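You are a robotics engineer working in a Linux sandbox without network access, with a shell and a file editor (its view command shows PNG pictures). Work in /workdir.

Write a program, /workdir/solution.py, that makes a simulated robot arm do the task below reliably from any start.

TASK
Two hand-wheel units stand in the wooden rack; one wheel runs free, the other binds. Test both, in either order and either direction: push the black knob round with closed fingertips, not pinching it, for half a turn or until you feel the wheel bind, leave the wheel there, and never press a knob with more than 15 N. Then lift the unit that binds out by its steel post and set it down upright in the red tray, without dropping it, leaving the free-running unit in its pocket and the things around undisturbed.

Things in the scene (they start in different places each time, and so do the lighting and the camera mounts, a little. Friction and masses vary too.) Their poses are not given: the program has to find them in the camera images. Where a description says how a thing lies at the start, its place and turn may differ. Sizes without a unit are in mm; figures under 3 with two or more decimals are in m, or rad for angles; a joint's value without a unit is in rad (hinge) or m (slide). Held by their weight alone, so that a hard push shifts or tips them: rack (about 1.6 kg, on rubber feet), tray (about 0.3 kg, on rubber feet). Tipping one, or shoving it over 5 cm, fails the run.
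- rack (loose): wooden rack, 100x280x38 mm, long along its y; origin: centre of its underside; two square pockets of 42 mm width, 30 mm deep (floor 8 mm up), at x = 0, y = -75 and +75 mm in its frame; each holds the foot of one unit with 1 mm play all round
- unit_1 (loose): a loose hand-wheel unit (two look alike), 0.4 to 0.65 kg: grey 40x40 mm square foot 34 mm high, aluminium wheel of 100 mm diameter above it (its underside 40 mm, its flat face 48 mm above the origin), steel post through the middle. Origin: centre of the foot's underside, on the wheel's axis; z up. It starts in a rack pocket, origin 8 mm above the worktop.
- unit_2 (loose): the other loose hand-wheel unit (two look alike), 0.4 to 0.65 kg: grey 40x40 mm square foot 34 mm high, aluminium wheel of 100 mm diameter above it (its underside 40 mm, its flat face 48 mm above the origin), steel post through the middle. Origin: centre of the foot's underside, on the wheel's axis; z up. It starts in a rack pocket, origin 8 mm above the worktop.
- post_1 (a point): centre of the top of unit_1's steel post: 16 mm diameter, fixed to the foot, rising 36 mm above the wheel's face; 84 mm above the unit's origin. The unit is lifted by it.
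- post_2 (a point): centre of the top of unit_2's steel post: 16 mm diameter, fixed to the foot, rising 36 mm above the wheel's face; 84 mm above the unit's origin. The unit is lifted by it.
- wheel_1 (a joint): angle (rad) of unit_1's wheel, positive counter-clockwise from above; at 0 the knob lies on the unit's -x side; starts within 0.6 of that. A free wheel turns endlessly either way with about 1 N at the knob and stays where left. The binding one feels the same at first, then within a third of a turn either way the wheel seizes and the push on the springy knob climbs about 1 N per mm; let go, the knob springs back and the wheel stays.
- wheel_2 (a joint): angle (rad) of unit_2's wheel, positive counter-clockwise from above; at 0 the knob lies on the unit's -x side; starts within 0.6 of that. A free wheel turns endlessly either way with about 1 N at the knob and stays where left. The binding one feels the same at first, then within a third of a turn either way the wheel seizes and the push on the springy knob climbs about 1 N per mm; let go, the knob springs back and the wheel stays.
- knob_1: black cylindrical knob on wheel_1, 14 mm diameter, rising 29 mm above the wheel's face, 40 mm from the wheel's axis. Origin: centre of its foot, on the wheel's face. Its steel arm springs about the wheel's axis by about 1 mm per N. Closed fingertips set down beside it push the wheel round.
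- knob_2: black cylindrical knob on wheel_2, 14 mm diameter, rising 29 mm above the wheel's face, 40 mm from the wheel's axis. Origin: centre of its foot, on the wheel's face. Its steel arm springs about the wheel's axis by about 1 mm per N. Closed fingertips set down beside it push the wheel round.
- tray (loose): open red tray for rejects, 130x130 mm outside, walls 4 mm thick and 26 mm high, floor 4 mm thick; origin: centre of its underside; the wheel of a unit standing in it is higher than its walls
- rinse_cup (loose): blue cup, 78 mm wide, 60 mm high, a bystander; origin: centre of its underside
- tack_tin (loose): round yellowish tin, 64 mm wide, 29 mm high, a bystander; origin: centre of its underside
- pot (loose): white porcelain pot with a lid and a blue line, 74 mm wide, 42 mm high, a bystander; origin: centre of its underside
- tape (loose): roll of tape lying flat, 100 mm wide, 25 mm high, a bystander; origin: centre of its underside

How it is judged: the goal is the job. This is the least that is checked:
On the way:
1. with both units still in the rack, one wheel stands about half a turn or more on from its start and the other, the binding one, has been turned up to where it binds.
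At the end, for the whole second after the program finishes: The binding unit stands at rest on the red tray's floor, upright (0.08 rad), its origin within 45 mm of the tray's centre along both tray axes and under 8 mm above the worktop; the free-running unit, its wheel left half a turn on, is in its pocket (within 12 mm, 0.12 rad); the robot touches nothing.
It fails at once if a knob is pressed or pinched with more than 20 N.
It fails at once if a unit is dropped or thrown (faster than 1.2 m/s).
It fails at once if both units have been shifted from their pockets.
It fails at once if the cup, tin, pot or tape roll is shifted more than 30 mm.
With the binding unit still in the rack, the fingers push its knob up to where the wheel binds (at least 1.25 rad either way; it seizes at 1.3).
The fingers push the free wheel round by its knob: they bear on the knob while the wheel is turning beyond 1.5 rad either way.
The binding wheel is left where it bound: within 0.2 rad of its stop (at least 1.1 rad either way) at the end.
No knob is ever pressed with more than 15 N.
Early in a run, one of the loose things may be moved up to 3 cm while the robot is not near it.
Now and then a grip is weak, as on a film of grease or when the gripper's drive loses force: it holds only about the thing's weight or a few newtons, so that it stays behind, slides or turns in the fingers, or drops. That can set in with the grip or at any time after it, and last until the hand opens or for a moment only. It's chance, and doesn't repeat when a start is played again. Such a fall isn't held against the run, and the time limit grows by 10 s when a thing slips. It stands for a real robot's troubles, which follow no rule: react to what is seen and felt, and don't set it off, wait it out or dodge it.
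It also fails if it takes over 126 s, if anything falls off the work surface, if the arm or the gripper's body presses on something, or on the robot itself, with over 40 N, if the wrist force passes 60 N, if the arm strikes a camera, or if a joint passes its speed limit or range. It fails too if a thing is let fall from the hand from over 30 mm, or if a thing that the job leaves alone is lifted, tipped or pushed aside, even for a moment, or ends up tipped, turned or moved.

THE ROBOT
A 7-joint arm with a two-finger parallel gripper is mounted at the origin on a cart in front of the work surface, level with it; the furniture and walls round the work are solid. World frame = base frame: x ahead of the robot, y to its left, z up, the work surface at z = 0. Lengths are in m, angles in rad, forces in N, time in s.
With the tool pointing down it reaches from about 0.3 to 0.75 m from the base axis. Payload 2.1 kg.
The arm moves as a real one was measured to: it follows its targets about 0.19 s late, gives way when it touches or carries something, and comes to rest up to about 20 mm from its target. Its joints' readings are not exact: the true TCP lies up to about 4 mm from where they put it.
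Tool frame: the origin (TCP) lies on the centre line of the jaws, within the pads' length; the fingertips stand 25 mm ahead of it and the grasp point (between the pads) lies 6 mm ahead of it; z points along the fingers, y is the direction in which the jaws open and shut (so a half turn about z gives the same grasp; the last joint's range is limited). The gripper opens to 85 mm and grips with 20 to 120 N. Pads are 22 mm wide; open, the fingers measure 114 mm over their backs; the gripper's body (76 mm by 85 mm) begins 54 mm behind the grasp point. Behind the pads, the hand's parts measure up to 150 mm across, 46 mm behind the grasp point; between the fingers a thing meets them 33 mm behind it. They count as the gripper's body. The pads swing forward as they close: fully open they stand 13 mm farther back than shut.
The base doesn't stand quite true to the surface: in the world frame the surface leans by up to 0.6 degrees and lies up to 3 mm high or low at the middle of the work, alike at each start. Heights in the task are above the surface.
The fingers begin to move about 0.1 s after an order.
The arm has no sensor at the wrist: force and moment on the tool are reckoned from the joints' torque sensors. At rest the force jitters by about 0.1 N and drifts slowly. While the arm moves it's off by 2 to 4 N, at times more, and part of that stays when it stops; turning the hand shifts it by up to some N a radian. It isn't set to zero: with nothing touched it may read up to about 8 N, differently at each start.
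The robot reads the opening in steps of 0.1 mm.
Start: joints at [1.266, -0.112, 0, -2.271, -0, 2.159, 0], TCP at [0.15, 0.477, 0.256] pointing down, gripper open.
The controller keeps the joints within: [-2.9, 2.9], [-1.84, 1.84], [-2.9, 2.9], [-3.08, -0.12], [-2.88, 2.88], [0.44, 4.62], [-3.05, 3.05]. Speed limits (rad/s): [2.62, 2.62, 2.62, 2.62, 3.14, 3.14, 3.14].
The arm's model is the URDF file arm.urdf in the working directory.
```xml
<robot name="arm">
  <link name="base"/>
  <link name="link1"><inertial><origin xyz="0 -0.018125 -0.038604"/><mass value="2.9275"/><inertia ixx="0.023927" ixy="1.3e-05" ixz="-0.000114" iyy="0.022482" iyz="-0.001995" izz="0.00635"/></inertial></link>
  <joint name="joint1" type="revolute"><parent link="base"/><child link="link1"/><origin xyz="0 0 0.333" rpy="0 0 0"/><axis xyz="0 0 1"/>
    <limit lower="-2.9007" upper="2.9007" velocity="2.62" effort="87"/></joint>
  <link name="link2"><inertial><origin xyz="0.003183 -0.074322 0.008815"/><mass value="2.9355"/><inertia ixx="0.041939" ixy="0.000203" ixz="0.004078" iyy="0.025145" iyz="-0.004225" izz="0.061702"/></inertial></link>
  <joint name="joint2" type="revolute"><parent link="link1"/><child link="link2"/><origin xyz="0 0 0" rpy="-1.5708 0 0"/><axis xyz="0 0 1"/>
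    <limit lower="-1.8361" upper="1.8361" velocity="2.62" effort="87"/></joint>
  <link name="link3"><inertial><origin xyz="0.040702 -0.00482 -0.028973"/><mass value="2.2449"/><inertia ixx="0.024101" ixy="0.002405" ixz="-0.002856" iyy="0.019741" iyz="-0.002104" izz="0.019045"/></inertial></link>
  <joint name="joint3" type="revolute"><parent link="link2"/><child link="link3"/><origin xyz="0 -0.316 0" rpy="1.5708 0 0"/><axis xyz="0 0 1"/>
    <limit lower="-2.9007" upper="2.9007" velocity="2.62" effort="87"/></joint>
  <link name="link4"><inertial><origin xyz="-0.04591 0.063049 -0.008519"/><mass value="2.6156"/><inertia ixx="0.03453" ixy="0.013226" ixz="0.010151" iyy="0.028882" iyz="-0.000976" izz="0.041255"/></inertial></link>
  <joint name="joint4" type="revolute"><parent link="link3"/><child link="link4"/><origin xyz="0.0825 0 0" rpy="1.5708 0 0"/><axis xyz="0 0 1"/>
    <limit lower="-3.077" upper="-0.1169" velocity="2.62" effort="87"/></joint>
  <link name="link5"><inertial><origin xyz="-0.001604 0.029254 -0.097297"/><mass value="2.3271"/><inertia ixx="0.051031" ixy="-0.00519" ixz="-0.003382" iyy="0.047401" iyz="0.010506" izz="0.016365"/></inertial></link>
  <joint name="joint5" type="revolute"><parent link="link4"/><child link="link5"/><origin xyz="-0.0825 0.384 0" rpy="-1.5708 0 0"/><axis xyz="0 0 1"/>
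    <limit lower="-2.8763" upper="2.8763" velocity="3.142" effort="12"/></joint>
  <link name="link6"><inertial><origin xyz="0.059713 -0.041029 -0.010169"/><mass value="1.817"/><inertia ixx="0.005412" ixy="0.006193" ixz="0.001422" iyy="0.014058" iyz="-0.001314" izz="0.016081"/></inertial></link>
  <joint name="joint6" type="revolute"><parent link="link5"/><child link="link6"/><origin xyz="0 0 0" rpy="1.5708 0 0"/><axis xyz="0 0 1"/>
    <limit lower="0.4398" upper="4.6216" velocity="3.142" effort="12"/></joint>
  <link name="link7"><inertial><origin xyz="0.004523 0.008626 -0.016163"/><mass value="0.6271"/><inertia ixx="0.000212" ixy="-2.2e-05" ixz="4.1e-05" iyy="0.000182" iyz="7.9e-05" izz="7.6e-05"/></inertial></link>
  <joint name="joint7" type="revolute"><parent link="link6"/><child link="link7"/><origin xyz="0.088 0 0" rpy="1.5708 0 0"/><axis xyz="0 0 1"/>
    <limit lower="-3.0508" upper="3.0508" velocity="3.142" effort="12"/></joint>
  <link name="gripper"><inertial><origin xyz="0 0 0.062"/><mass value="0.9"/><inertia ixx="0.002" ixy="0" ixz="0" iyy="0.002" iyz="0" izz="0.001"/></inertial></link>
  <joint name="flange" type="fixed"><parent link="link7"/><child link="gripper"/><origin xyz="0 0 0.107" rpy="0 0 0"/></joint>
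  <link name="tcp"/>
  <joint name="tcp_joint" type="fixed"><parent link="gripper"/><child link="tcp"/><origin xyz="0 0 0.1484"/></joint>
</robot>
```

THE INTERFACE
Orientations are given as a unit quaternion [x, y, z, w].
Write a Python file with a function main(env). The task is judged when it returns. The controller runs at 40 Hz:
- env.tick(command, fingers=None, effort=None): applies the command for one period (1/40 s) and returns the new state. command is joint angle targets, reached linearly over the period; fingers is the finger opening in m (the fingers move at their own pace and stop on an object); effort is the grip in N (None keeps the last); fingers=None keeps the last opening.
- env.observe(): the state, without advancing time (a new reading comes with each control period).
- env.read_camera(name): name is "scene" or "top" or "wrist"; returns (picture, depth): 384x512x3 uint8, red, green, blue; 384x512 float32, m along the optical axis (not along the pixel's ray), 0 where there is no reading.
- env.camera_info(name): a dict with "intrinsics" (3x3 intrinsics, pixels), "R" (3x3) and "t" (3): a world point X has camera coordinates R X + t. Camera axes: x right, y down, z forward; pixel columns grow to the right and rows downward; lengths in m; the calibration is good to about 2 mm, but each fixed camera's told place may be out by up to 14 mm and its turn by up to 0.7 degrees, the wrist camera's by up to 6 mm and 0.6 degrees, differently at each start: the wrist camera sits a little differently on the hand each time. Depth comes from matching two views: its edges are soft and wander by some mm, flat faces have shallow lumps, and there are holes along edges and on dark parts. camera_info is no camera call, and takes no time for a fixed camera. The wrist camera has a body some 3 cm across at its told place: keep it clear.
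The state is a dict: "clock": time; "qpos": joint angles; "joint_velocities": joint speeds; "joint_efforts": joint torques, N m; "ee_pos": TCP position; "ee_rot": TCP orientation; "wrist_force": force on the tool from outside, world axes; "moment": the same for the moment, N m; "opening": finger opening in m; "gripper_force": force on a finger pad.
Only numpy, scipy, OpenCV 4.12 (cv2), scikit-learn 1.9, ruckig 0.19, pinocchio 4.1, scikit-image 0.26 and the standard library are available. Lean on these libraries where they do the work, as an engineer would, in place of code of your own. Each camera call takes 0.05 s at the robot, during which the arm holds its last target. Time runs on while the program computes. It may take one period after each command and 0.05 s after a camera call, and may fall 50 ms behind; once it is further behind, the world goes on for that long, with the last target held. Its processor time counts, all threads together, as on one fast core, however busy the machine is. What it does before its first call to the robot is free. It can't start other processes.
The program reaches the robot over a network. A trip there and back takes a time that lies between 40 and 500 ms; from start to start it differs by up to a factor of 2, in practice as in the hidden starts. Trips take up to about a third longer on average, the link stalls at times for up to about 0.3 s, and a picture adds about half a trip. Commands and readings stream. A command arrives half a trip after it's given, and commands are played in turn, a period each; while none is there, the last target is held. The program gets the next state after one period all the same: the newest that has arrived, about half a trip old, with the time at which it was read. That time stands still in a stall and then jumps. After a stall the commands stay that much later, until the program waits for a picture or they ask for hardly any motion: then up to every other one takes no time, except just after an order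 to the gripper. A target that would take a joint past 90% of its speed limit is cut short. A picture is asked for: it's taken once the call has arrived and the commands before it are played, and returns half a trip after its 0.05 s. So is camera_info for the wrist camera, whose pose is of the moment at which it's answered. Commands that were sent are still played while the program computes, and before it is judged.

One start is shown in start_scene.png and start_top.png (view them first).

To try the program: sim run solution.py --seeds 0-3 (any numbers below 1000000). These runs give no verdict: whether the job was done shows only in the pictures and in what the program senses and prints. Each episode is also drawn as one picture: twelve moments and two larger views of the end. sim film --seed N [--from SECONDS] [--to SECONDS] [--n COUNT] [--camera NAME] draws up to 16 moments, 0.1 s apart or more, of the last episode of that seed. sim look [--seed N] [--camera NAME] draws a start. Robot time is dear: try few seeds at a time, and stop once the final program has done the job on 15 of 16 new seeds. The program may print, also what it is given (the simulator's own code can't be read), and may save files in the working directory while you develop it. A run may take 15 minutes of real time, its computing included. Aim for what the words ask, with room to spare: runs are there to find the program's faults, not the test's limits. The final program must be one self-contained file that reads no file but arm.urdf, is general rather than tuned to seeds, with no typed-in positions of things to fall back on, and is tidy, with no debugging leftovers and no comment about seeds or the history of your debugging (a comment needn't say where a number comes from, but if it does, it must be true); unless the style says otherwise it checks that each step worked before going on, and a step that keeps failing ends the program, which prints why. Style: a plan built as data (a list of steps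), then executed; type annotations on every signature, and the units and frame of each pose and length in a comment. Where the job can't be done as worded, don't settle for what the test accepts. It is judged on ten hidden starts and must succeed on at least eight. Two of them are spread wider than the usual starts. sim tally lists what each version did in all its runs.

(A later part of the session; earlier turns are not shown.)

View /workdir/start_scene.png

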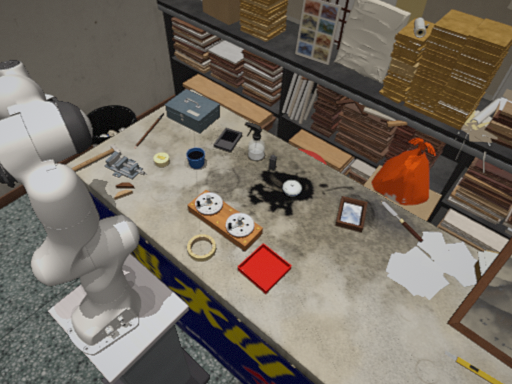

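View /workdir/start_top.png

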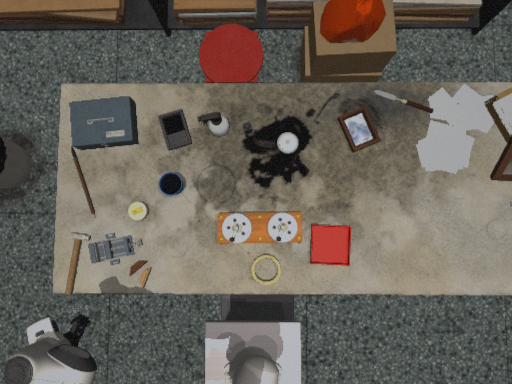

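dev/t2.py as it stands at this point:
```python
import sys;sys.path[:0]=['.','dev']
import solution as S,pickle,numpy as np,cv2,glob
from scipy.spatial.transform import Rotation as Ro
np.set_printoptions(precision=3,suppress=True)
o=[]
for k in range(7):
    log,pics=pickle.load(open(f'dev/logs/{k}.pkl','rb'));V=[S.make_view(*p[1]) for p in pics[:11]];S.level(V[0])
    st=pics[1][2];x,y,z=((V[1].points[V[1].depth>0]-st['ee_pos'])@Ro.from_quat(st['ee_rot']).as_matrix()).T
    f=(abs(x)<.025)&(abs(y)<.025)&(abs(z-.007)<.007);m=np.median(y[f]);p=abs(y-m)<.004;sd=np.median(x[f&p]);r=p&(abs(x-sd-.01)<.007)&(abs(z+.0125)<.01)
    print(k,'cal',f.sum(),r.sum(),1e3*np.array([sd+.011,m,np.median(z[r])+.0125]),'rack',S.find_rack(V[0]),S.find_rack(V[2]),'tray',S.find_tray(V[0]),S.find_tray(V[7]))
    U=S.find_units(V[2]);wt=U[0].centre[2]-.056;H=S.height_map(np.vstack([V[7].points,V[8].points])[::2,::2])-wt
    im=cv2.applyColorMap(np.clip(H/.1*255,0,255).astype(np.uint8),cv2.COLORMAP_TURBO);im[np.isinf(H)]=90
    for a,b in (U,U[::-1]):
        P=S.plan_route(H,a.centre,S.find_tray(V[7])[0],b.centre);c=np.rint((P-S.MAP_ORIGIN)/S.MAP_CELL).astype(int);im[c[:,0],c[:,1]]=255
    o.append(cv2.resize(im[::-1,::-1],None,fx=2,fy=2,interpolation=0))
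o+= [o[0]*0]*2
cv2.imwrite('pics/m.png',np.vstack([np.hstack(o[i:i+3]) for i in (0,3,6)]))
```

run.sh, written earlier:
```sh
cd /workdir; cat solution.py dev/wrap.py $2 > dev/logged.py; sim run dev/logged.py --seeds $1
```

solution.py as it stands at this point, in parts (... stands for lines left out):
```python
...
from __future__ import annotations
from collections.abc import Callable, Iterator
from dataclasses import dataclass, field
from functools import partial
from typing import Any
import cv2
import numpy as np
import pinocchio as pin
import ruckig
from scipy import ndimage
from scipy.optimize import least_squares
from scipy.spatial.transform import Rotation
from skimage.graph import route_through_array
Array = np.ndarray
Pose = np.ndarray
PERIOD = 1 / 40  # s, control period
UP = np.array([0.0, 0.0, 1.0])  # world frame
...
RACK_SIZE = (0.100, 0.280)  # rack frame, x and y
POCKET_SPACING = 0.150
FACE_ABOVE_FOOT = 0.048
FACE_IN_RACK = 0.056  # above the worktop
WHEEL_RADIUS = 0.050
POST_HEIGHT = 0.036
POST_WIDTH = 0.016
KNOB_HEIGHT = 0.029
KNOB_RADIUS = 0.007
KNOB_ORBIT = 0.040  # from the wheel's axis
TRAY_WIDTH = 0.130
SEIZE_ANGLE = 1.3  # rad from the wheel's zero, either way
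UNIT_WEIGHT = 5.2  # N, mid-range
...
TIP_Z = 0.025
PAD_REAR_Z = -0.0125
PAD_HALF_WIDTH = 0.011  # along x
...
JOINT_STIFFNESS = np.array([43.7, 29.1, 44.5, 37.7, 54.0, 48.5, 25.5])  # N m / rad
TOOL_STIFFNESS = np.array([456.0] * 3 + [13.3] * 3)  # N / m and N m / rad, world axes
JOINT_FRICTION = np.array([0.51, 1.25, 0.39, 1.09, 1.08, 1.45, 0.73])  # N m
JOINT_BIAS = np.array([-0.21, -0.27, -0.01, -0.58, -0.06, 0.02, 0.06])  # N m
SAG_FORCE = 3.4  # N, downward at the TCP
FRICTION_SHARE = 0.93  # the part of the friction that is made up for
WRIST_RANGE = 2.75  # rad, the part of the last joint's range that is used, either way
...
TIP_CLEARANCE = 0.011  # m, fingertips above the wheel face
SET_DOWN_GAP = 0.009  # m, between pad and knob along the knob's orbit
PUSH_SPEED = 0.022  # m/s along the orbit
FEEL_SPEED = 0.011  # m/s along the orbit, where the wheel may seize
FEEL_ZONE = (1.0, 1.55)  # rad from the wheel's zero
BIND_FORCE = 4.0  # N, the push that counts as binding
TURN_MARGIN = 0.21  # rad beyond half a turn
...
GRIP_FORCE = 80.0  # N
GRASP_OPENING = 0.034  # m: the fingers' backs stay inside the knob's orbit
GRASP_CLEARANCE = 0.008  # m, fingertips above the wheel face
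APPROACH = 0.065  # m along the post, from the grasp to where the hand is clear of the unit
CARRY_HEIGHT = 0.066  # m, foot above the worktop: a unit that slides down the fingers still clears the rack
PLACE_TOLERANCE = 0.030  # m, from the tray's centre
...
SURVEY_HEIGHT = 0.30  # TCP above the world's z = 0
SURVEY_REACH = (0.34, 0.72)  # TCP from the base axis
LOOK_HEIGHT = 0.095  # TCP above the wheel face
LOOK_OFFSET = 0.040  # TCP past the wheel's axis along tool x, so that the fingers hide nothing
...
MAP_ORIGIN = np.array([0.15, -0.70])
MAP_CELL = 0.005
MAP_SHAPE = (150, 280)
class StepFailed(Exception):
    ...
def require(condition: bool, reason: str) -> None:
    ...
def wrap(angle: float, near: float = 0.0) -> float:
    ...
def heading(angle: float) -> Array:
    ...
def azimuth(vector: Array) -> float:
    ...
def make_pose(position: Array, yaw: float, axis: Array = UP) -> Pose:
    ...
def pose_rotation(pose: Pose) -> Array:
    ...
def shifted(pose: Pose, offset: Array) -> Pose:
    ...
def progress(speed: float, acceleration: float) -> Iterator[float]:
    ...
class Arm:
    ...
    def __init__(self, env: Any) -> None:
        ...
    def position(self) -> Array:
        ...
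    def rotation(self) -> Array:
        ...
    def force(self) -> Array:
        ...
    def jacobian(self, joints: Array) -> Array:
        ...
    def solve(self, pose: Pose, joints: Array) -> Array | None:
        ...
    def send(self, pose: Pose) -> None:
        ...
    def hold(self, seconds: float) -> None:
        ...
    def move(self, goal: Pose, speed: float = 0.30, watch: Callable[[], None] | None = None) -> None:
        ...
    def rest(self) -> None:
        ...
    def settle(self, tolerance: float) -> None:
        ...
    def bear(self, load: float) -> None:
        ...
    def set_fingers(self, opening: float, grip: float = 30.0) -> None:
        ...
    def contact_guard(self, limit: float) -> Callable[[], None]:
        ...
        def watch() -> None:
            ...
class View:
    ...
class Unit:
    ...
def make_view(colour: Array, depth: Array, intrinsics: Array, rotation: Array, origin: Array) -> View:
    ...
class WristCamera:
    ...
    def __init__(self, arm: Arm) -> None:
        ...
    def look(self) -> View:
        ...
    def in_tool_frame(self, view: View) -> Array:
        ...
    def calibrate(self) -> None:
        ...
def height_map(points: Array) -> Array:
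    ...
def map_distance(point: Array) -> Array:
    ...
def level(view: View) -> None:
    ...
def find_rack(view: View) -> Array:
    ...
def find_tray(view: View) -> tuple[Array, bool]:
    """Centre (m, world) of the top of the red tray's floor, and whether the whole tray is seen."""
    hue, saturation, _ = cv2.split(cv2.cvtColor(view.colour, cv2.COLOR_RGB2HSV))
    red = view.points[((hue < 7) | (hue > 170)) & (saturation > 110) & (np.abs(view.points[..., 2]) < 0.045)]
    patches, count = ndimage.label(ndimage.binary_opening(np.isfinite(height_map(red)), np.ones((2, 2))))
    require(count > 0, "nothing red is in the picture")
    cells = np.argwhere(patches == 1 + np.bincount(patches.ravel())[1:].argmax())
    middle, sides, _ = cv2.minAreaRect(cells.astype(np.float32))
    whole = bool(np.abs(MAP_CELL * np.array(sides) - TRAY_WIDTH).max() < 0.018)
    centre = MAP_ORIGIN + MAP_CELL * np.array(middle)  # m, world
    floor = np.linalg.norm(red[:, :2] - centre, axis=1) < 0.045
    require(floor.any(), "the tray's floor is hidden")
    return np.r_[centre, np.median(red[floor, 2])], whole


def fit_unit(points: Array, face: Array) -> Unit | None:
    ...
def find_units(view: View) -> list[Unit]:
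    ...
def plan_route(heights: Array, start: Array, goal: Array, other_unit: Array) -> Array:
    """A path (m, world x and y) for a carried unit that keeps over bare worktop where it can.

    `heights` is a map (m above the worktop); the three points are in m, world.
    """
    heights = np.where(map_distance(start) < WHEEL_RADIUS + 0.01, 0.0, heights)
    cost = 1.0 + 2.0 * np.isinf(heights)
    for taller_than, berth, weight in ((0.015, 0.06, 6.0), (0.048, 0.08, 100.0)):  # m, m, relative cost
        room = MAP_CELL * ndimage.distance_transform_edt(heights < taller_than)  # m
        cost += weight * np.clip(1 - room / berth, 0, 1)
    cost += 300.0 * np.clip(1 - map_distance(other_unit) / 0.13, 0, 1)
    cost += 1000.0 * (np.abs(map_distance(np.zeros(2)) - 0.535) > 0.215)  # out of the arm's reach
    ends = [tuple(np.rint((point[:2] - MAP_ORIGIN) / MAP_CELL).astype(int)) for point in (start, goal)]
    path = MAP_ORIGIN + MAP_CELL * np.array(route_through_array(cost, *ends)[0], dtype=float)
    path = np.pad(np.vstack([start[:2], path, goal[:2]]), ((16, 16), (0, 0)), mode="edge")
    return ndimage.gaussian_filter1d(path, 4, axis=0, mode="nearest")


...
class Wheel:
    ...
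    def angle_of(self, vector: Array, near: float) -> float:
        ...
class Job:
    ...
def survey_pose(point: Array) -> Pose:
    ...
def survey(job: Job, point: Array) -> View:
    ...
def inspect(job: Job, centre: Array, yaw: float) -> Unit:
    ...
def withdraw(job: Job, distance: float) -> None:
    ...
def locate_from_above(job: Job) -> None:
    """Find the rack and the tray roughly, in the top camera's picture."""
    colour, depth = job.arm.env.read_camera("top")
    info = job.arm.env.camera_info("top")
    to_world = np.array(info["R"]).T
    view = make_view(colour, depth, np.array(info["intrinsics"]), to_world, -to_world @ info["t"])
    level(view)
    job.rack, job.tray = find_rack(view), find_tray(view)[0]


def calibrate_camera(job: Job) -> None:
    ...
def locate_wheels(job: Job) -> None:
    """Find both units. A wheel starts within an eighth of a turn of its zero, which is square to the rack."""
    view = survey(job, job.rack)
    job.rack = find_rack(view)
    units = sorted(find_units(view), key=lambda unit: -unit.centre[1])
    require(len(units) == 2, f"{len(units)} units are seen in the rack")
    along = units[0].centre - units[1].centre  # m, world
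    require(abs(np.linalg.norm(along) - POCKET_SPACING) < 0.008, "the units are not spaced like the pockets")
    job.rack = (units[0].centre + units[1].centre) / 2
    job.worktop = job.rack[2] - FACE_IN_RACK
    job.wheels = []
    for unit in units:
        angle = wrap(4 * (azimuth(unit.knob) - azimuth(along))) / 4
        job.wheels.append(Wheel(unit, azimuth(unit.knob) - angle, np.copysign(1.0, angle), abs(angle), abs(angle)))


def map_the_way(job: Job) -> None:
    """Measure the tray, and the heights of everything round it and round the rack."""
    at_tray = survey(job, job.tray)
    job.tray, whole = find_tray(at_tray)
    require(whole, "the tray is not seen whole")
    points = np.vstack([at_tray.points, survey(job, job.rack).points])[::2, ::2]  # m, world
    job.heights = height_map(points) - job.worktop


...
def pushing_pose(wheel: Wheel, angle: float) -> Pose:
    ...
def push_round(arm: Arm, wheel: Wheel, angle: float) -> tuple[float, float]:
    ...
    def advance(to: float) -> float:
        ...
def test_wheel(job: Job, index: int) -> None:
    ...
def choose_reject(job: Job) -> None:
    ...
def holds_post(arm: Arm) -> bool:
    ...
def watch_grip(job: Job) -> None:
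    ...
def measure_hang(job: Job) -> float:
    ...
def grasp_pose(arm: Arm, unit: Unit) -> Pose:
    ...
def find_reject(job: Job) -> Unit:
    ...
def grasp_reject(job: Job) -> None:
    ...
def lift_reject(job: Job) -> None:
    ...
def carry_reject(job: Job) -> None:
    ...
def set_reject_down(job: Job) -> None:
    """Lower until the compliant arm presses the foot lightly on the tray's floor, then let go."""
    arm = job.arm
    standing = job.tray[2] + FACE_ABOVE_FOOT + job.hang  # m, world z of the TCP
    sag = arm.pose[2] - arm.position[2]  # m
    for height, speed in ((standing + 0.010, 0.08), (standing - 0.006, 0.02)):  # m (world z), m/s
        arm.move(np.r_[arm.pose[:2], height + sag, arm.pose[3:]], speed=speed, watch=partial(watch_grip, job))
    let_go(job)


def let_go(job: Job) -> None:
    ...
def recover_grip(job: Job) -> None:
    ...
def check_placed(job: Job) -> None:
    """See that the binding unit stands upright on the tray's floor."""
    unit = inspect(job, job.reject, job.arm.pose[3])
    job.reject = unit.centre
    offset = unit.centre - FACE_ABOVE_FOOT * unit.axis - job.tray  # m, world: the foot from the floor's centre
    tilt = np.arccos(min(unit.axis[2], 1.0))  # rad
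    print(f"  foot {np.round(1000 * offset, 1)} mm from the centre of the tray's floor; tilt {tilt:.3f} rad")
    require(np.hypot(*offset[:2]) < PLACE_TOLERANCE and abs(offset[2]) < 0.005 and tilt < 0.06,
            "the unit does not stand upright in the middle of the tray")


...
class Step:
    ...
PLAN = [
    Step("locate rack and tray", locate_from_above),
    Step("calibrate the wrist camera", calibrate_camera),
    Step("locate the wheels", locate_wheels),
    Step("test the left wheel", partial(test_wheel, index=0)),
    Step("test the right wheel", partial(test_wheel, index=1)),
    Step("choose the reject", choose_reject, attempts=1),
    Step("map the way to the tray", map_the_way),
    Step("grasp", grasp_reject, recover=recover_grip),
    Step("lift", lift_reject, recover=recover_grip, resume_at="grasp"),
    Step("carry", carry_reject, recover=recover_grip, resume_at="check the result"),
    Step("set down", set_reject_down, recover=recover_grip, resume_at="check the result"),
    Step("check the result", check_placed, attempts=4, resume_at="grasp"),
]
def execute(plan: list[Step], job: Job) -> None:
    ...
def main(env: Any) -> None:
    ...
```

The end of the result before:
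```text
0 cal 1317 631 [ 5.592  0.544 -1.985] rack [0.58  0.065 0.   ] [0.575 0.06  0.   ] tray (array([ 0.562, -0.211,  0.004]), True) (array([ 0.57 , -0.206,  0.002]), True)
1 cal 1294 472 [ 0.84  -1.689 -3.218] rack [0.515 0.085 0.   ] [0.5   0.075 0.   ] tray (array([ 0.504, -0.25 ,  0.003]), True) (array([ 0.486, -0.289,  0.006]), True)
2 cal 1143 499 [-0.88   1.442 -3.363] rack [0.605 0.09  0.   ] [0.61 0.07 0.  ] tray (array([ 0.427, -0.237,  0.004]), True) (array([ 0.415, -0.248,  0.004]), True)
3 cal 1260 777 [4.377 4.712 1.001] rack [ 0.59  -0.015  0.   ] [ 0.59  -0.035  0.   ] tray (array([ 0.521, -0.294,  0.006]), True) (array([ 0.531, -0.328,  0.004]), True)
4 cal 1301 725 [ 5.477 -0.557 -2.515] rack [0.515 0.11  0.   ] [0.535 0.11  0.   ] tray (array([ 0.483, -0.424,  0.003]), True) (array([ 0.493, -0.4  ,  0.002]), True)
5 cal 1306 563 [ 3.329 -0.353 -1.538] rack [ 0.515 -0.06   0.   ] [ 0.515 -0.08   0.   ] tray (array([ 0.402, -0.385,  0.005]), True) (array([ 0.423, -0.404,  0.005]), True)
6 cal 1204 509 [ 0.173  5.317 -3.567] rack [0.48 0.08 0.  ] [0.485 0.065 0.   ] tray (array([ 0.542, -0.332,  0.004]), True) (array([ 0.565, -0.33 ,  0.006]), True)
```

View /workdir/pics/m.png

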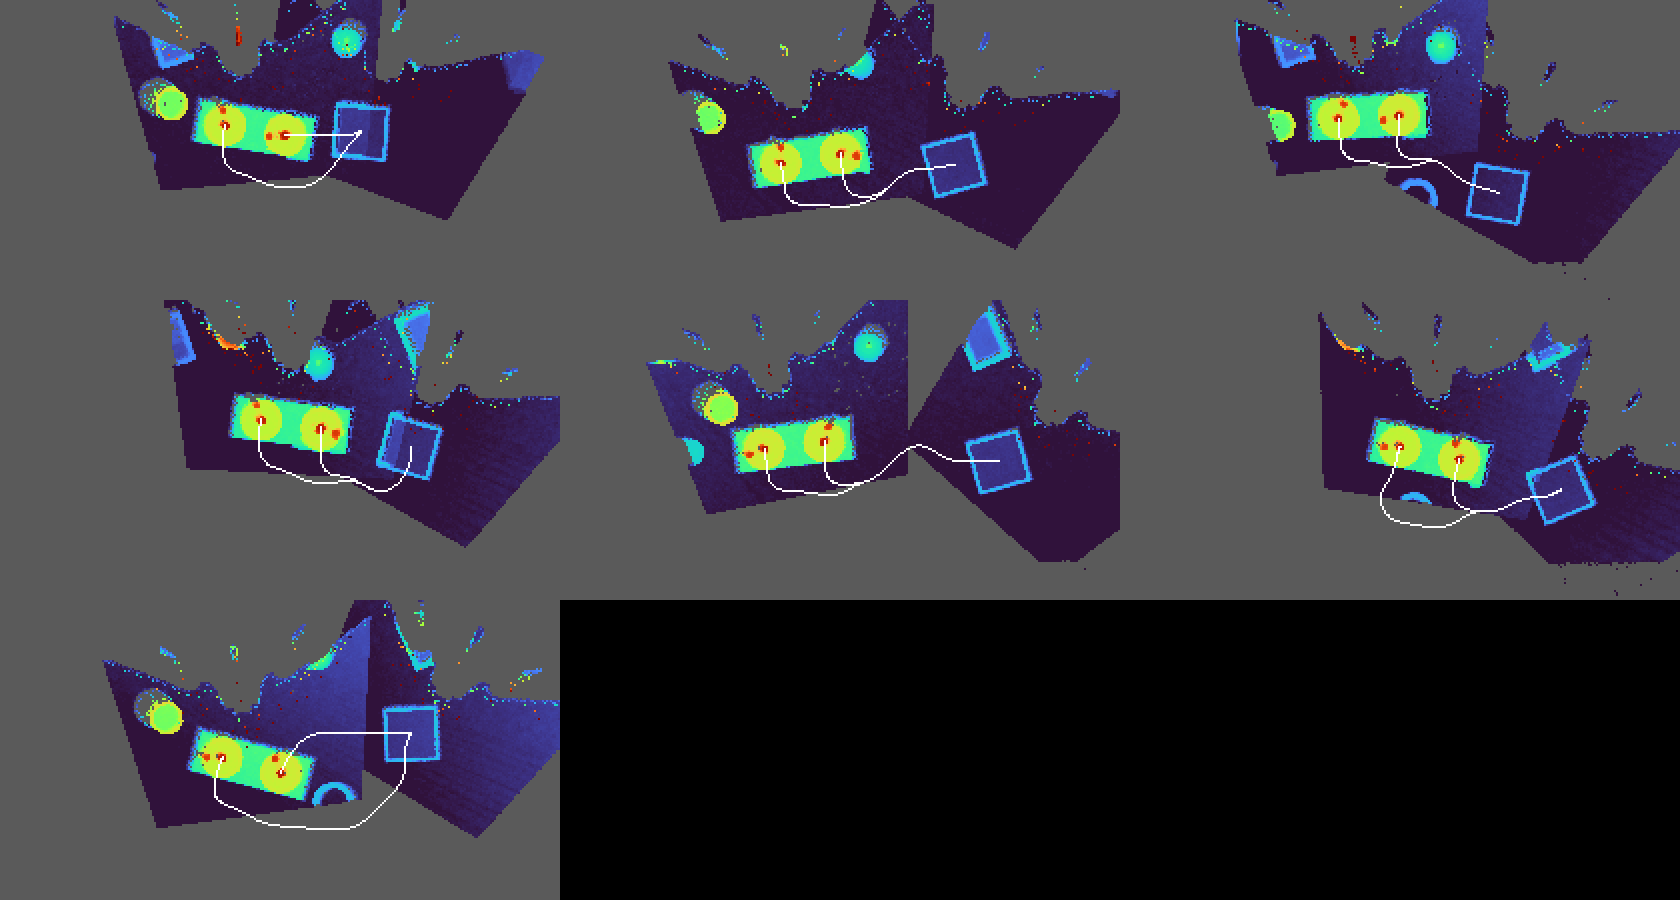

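```bash
cd /workdir; python - <<'E'
s=open('solution.py').read()
def rep(a,b):
    global s
    assert s.count(a)==1,a
    s=s.replace(a,b)
rep("job.rack, job.tray = find_rack(view), find_tray(view)[0]\n","job.rack, job.tray = find_rack(view), find_tray(view)[0]\n    job.heights = height_map(view.points)\n")
rep('''    job.rack = find_rack(view)
    units =''','''    rough, job.rack = job.rack, find_rack(view)  # m, world
    top_error = np.rint((job.rack - rough)[:2] / MAP_CELL).astype(int)  # map cells
    job.heights = np.roll(job.heights, top_error, axis=(0, 1))
    units =''')
rep('''    job.heights = height_map(points) - job.worktop
''','''    fresh = height_map(points) - job.worktop  # m above the worktop
    job.heights = np.where(np.isfinite(fresh), fresh, job.heights)
''')
rep('''        room = MAP_CELL * ndimage.distance_transform_edt(heights < taller_than)  # m
''','''        things = ndimage.binary_opening(heights > taller_than, np.ones((2, 2)))
        room = MAP_CELL * ndimage.distance_transform_edt(~things)  # m
''')
rep('"""Measure the tray, and the heights of everything round it and round the rack."""','"""Measure the tray closely, and bring the map up to date round it and round the rack."""')
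open('solution.py','w').write(s)
t=open('dev/t2.py').read()
t=t.replace("-wt\n","-wt;H=np.where(np.isfinite(H),H,np.roll(S.height_map(V[0].points),np.rint((S.find_rack(V[2])-S.find_rack(V[0]))[:2]/.005).astype(int),axis=(0,1)))\n")
open('dev/t2.py','w').write(t)
E
python dev/t2.py >/dev/null; sim run solution.py --seeds 100-103
```

View /workdir/pics/m.png

```text
seed 100: ran (49.17 s, 0.43 s of it while the program computed)
  peaks (forces smoothed over 0.04 s; joint_speed as a share of its limit): {'wrist_N': 7.09, 'joint_speed': 0.51}
  printed:
      0.2 s  locate rack and tray
      0.2 s  calibrate the wrist camera
      4.0 s  locate the wheels
      5.2 s  test the left wheel
      from 0.17 to 1.32 rad; hardest push 6.5 N; knob sprang back 9.5 mm
     22.1 s  test the right wheel
      from 0.08 to 3.30 rad; hardest push 0.9 N; knob sprang back 2.6 mm
     41.8 s  choose the reject
     41.8 s  map the way to the tray
      failed: the tray is not seen whole
     44.7 s  map the way to the tray
      failed: the tray is not seen whole
     46.4 s  map the way to the tray
      failed: the tray is not seen whole
    Giving up: 'map the way to the tray' failed 3 times, last because the tray is not seen whole
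seed 101: ran (76.48 s, 0.4 s of it while the program computed)
  peaks (forces smoothed over 0.04 s; joint_speed as a share of its limit): {'wrist_N': 7.15, 'joint_speed': 0.59}
  printed:
      0.3 s  locate rack and tray
      0.3 s  calibrate the wrist camera
      4.7 s  locate the wheels
      6.1 s  test the left wheel
      from 0.51 to 3.77 rad; hardest push 0.8 N; knob sprang back 2.9 mm
     25.9 s  test the right wheel
      from 0.44 to 1.30 rad; hardest push 6.3 N; knob sprang back 8.5 mm
     41.9 s  choose the reject
     41.9 s  map the way to the tray
     47.0 s  grasp
     58.9 s  lift
     63.6 s  carry
     68.2 s  set down
     73.2 s  check the result
      foot [-3.5  0.6 -2.3] mm from the centre of the tray's floor; tilt 0.005 rad
     75.0 s  done
seed 102: ran (77.71 s, 0.38 s of it while the program computed)
  peaks (forces smoothed over 0.04 s; joint_speed as a share of its limit): {'wrist_N': 6.98, 'joint_speed': 0.49}
  printed:
      0.2 s  locate rack and tray
      0.2 s  calibrate the wrist camera
      4.3 s  locate the wheels
      5.6 s  test the left wheel
      from 0.08 to 3.32 rad; hardest push 0.9 N; knob sprang back 2.0 mm
     26.0 s  test the right wheel
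      from 0.44 to 1.32 rad; hardest push 6.6 N; knob sprang back 8.4 mm
     42.8 s  choose the reject
     42.8 s  map the way to the tray
     48.0 s  grasp
     60.0 s  lift
     65.5 s  carry
     69.6 s  set down
     74.4 s  check the result
      foot [-3.3  0.6 -2.5] mm from the centre of the tray's floor; tilt 0.007 rad
     76.2 s  done
seed 103: ran (79.35 s, 0.49 s of it while the program computed)
  peaks (forces smoothed over 0.04 s; joint_speed as a share of its limit): {'wrist_N': 6.97, 'joint_speed': 0.46}
  printed:
      0.2 s  locate rack and tray
      0.2 s  calibrate the wrist camera
      4.2 s  locate the wheels
      5.5 s  test the left wheel
      from 0.19 to 1.31 rad; hardest push 6.5 N; knob sprang back 10.2 mm
     22.2 s  test the right wheel
      from 0.53 to 3.76 rad; hardest push 0.8 N; knob sprang back 2.2 mm
     42.1 s  choose the reject
     42.1 s  map the way to the tray
     48.6 s  grasp
     58.9 s  lift
     64.7 s  carry
     71.1 s  set down
     76.0 s  check the result
      foot [-2.8 -1.  -2.6] mm from the centre of the tray's floor; tilt 0.001 rad
     77.8 s  done
seed 100 drawn, picture: /workdir/pics/film_15_100.png
seed 101 drawn, picture: /workdir/pics/film_15_101.png
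seed 102 drawn, picture: /workdir/pics/film_15_102.png
seed 103 drawn, picture: /workdir/pics/film_15_103.png
4 run
```

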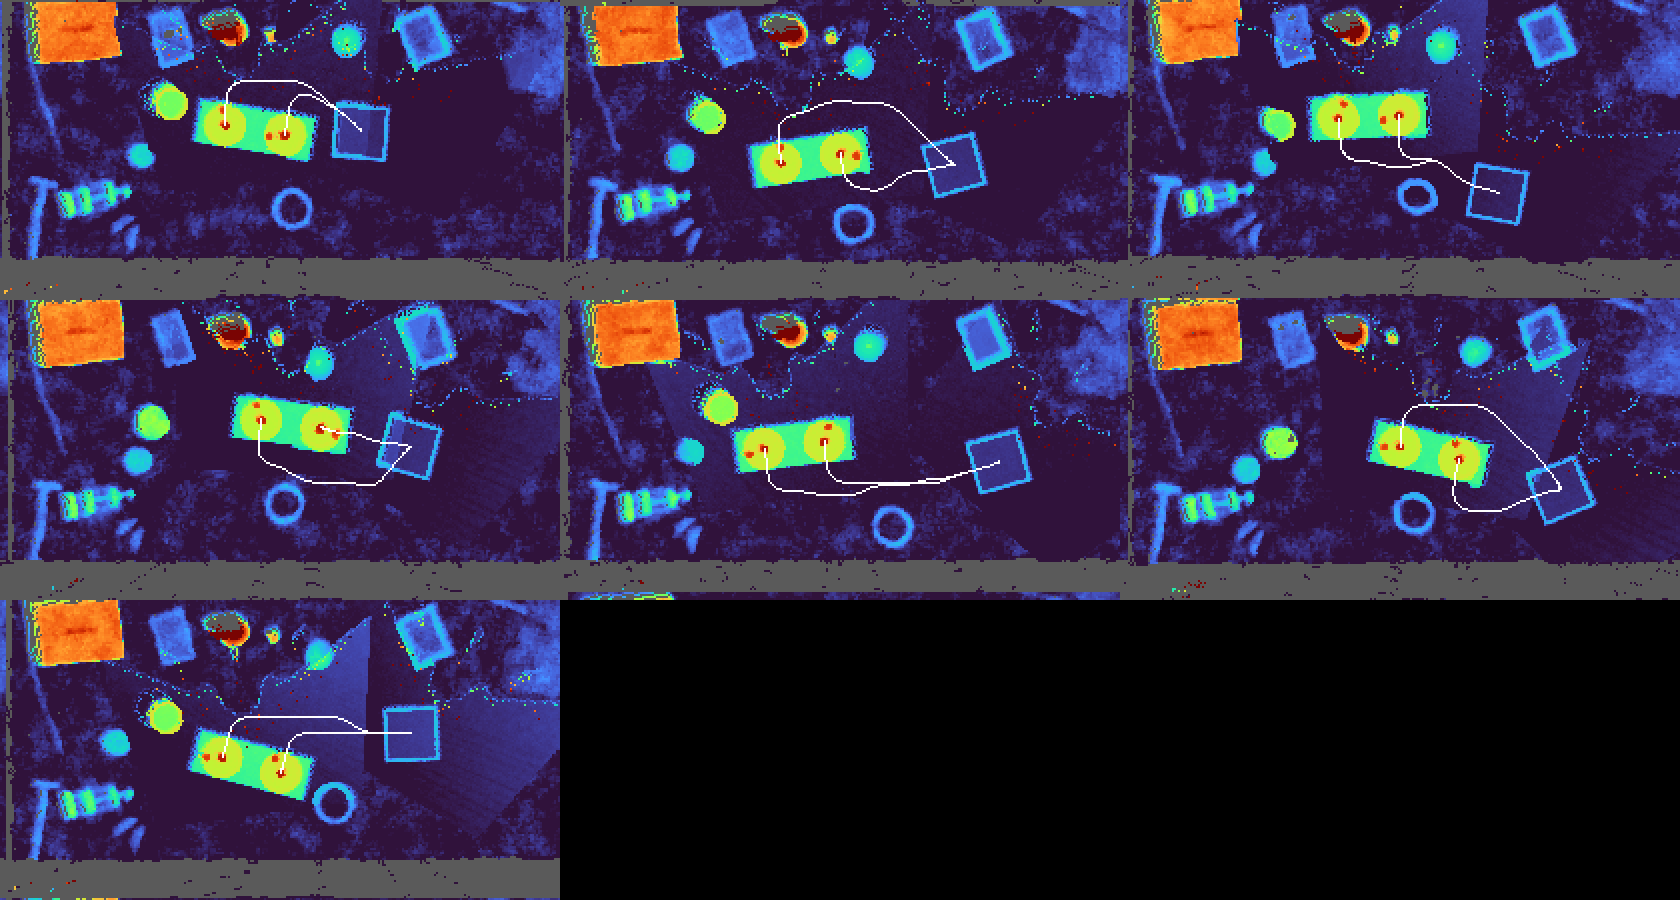

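```bash
cd /workdir; python - <<'E'
import sys;sys.path[:0]=['.','dev']
import solution as S,pickle,numpy as np,cv2
o=cv2.minAreaRect
def f(c):r=o(c);print(np.round(np.array(r[1])*5),end=' ');return r
cv2.minAreaRect=f
for k in range(7):
    log,pics=pickle.load(open(f'dev/logs/{k}.pkl','rb'));S.find_tray(S.make_view(*pics[7][1]))
E
```

View /workdir/pics/film_15_100.png

```text
[141. 144.] [139. 141.] [140. 141.] [141. 141.] [137. 139.] [139. 140.] [140. 140.]
```

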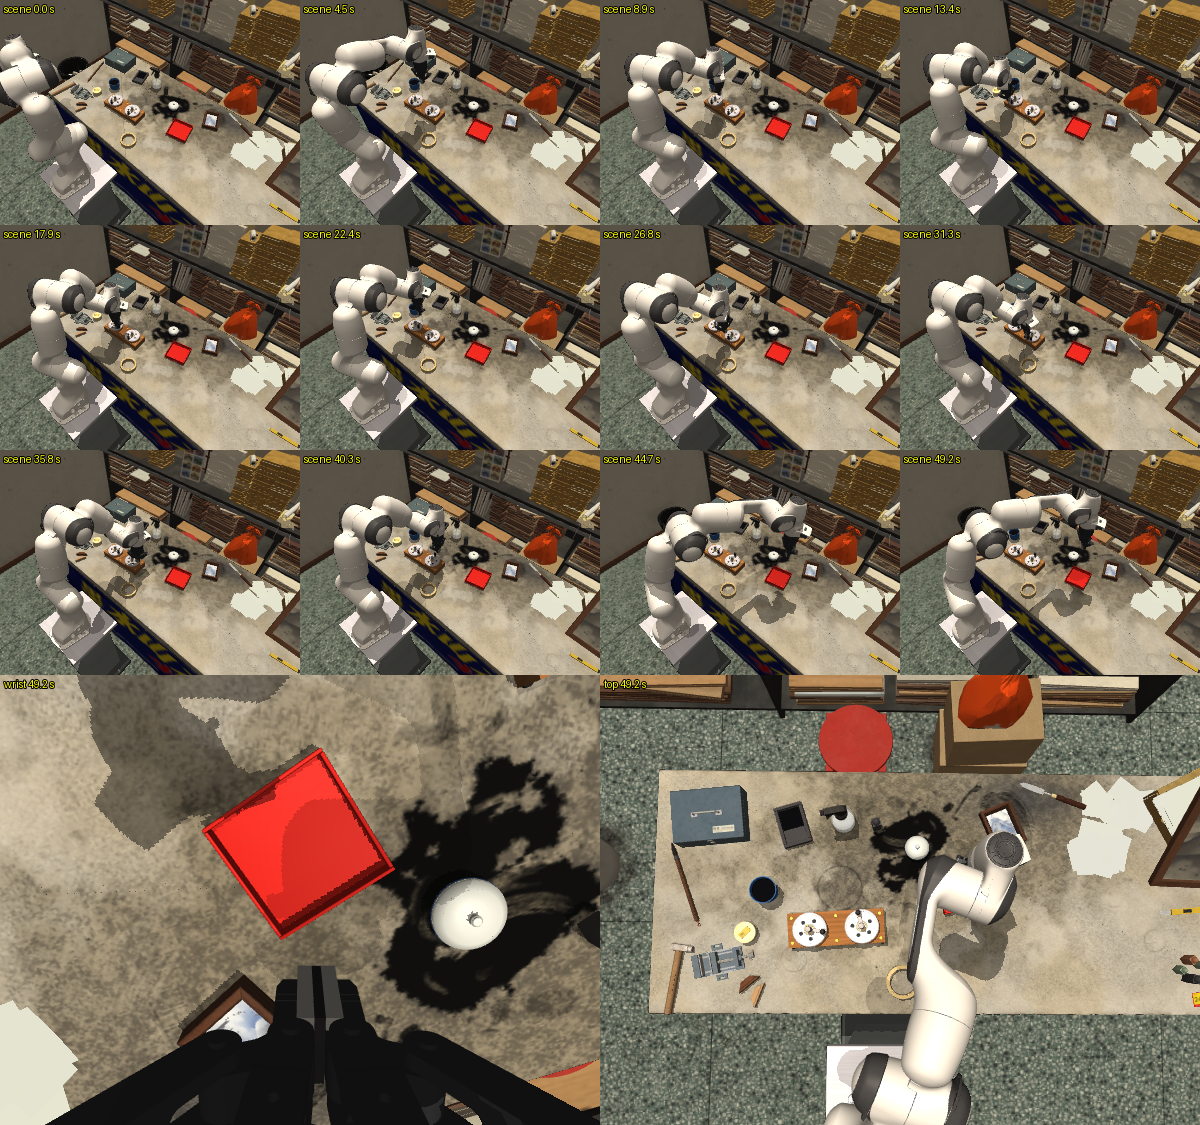

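```bash
cd /workdir; echo 'PLAN[2:]=[Step("tray",lambda j:survey(j,j.tray))]' > dev/probe.py; bash dev/run.sh 100 dev/probe.py; python - <<'E'
s=open('solution.py').read()
def rep(a,b):
    global s
    assert s.count(a)==1,a
    s=s.replace(a,b)
open('dev/old.py','w').write(s)
rep('''    hue, saturation, _ = cv2.split(cv2.cvtColor(view.colour, cv2.COLOR_RGB2HSV))
    red = view.points[((hue < 7) | (hue > 170)) & (saturation > 110) & (np.abs(view.points[..., 2]) < 0.045)]
''','''    hue, saturation, value = cv2.split(cv2.cvtColor(view.colour, cv2.COLOR_RGB2HSV))
    is_red = ((hue < 7) | (hue > 170)) & (saturation > 120) & (value > 45)
    red = view.points[is_red & (np.abs(view.points[..., 2]) < 0.045)]  # m, world
''')
rep("    whole = bool(np.abs(MAP_CELL * np.array(sides) - TRAY_WIDTH).max() < 0.018)","    whole = all(-0.015 < MAP_CELL * side - TRAY_WIDTH < 0.030 for side in sides)  # soft depth edges widen it")
rep("abs(offset[2]) < 0.005","abs(offset[2]) < 0.008")
rep("(standing - 0.006, 0.02)","(standing - 0.007, 0.02)")
open('solution.py','w').write(s)
import sys;sys.path[:0]=['.','dev']
import solution as S,old,pickle,numpy as np,cv2
o=cv2.minAreaRect
def f(c):r=o(c);print(np.round(np.array(r[1])*5),end=' ');return r
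cv2.minAreaRect=f
for k in range(8):
    log,pics=pickle.load(open(f'dev/logs/{k}.pkl','rb'));v=S.make_view(*pics[7 if k<7 else 2][1]);old.find_tray(v);S.find_tray(v);t=S.make_view(*pics[0][1]);S.level(t);S.find_tray(t);print()
h=cv2.cvtColor(v.colour,cv2.COLOR_RGB2HSV);m=((h[...,0]<7)|(h[...,0]>170))&(h[...,1]>110);print(np.histogram(h[...,2][m],[0,15,30,45,60,80,120,256]))
E
```

```text
seed 100: ran (8.26 s, 0.14 s of it while the program computed)
  peaks (forces smoothed over 0.04 s; joint_speed as a share of its limit): {'wrist_N': 2.03, 'joint_speed': 0.35}
  printed:
      0.2 s  locate rack and tray
      0.2 s  calibrate the wrist camera
      4.0 s  tray
      6.8 s  done
    log 7 trip 0.225
seed 100 drawn, picture: /workdir/pics/film_16_100.png
1 run
[141. 144.] [141. 144.] [136. 135.] 
[139. 141.] [139. 139.] [136. 138.] 
[140. 141.] [140. 138.] [134. 134.] 
[141. 141.] [140. 140.] [139. 136.] 
[137. 139.] [137. 139.] [137. 138.] 
[139. 140.] [138. 139.] [136. 138.] 
[140. 140.] [140. 140.] [130. 135.] 
[153. 155.] [150. 144.] [136. 138.] 
(array([    0,     0,     0,    80,    18,   984, 14831]), array([  0,  15,  30,  45,  60,  80, 120, 256]))
```

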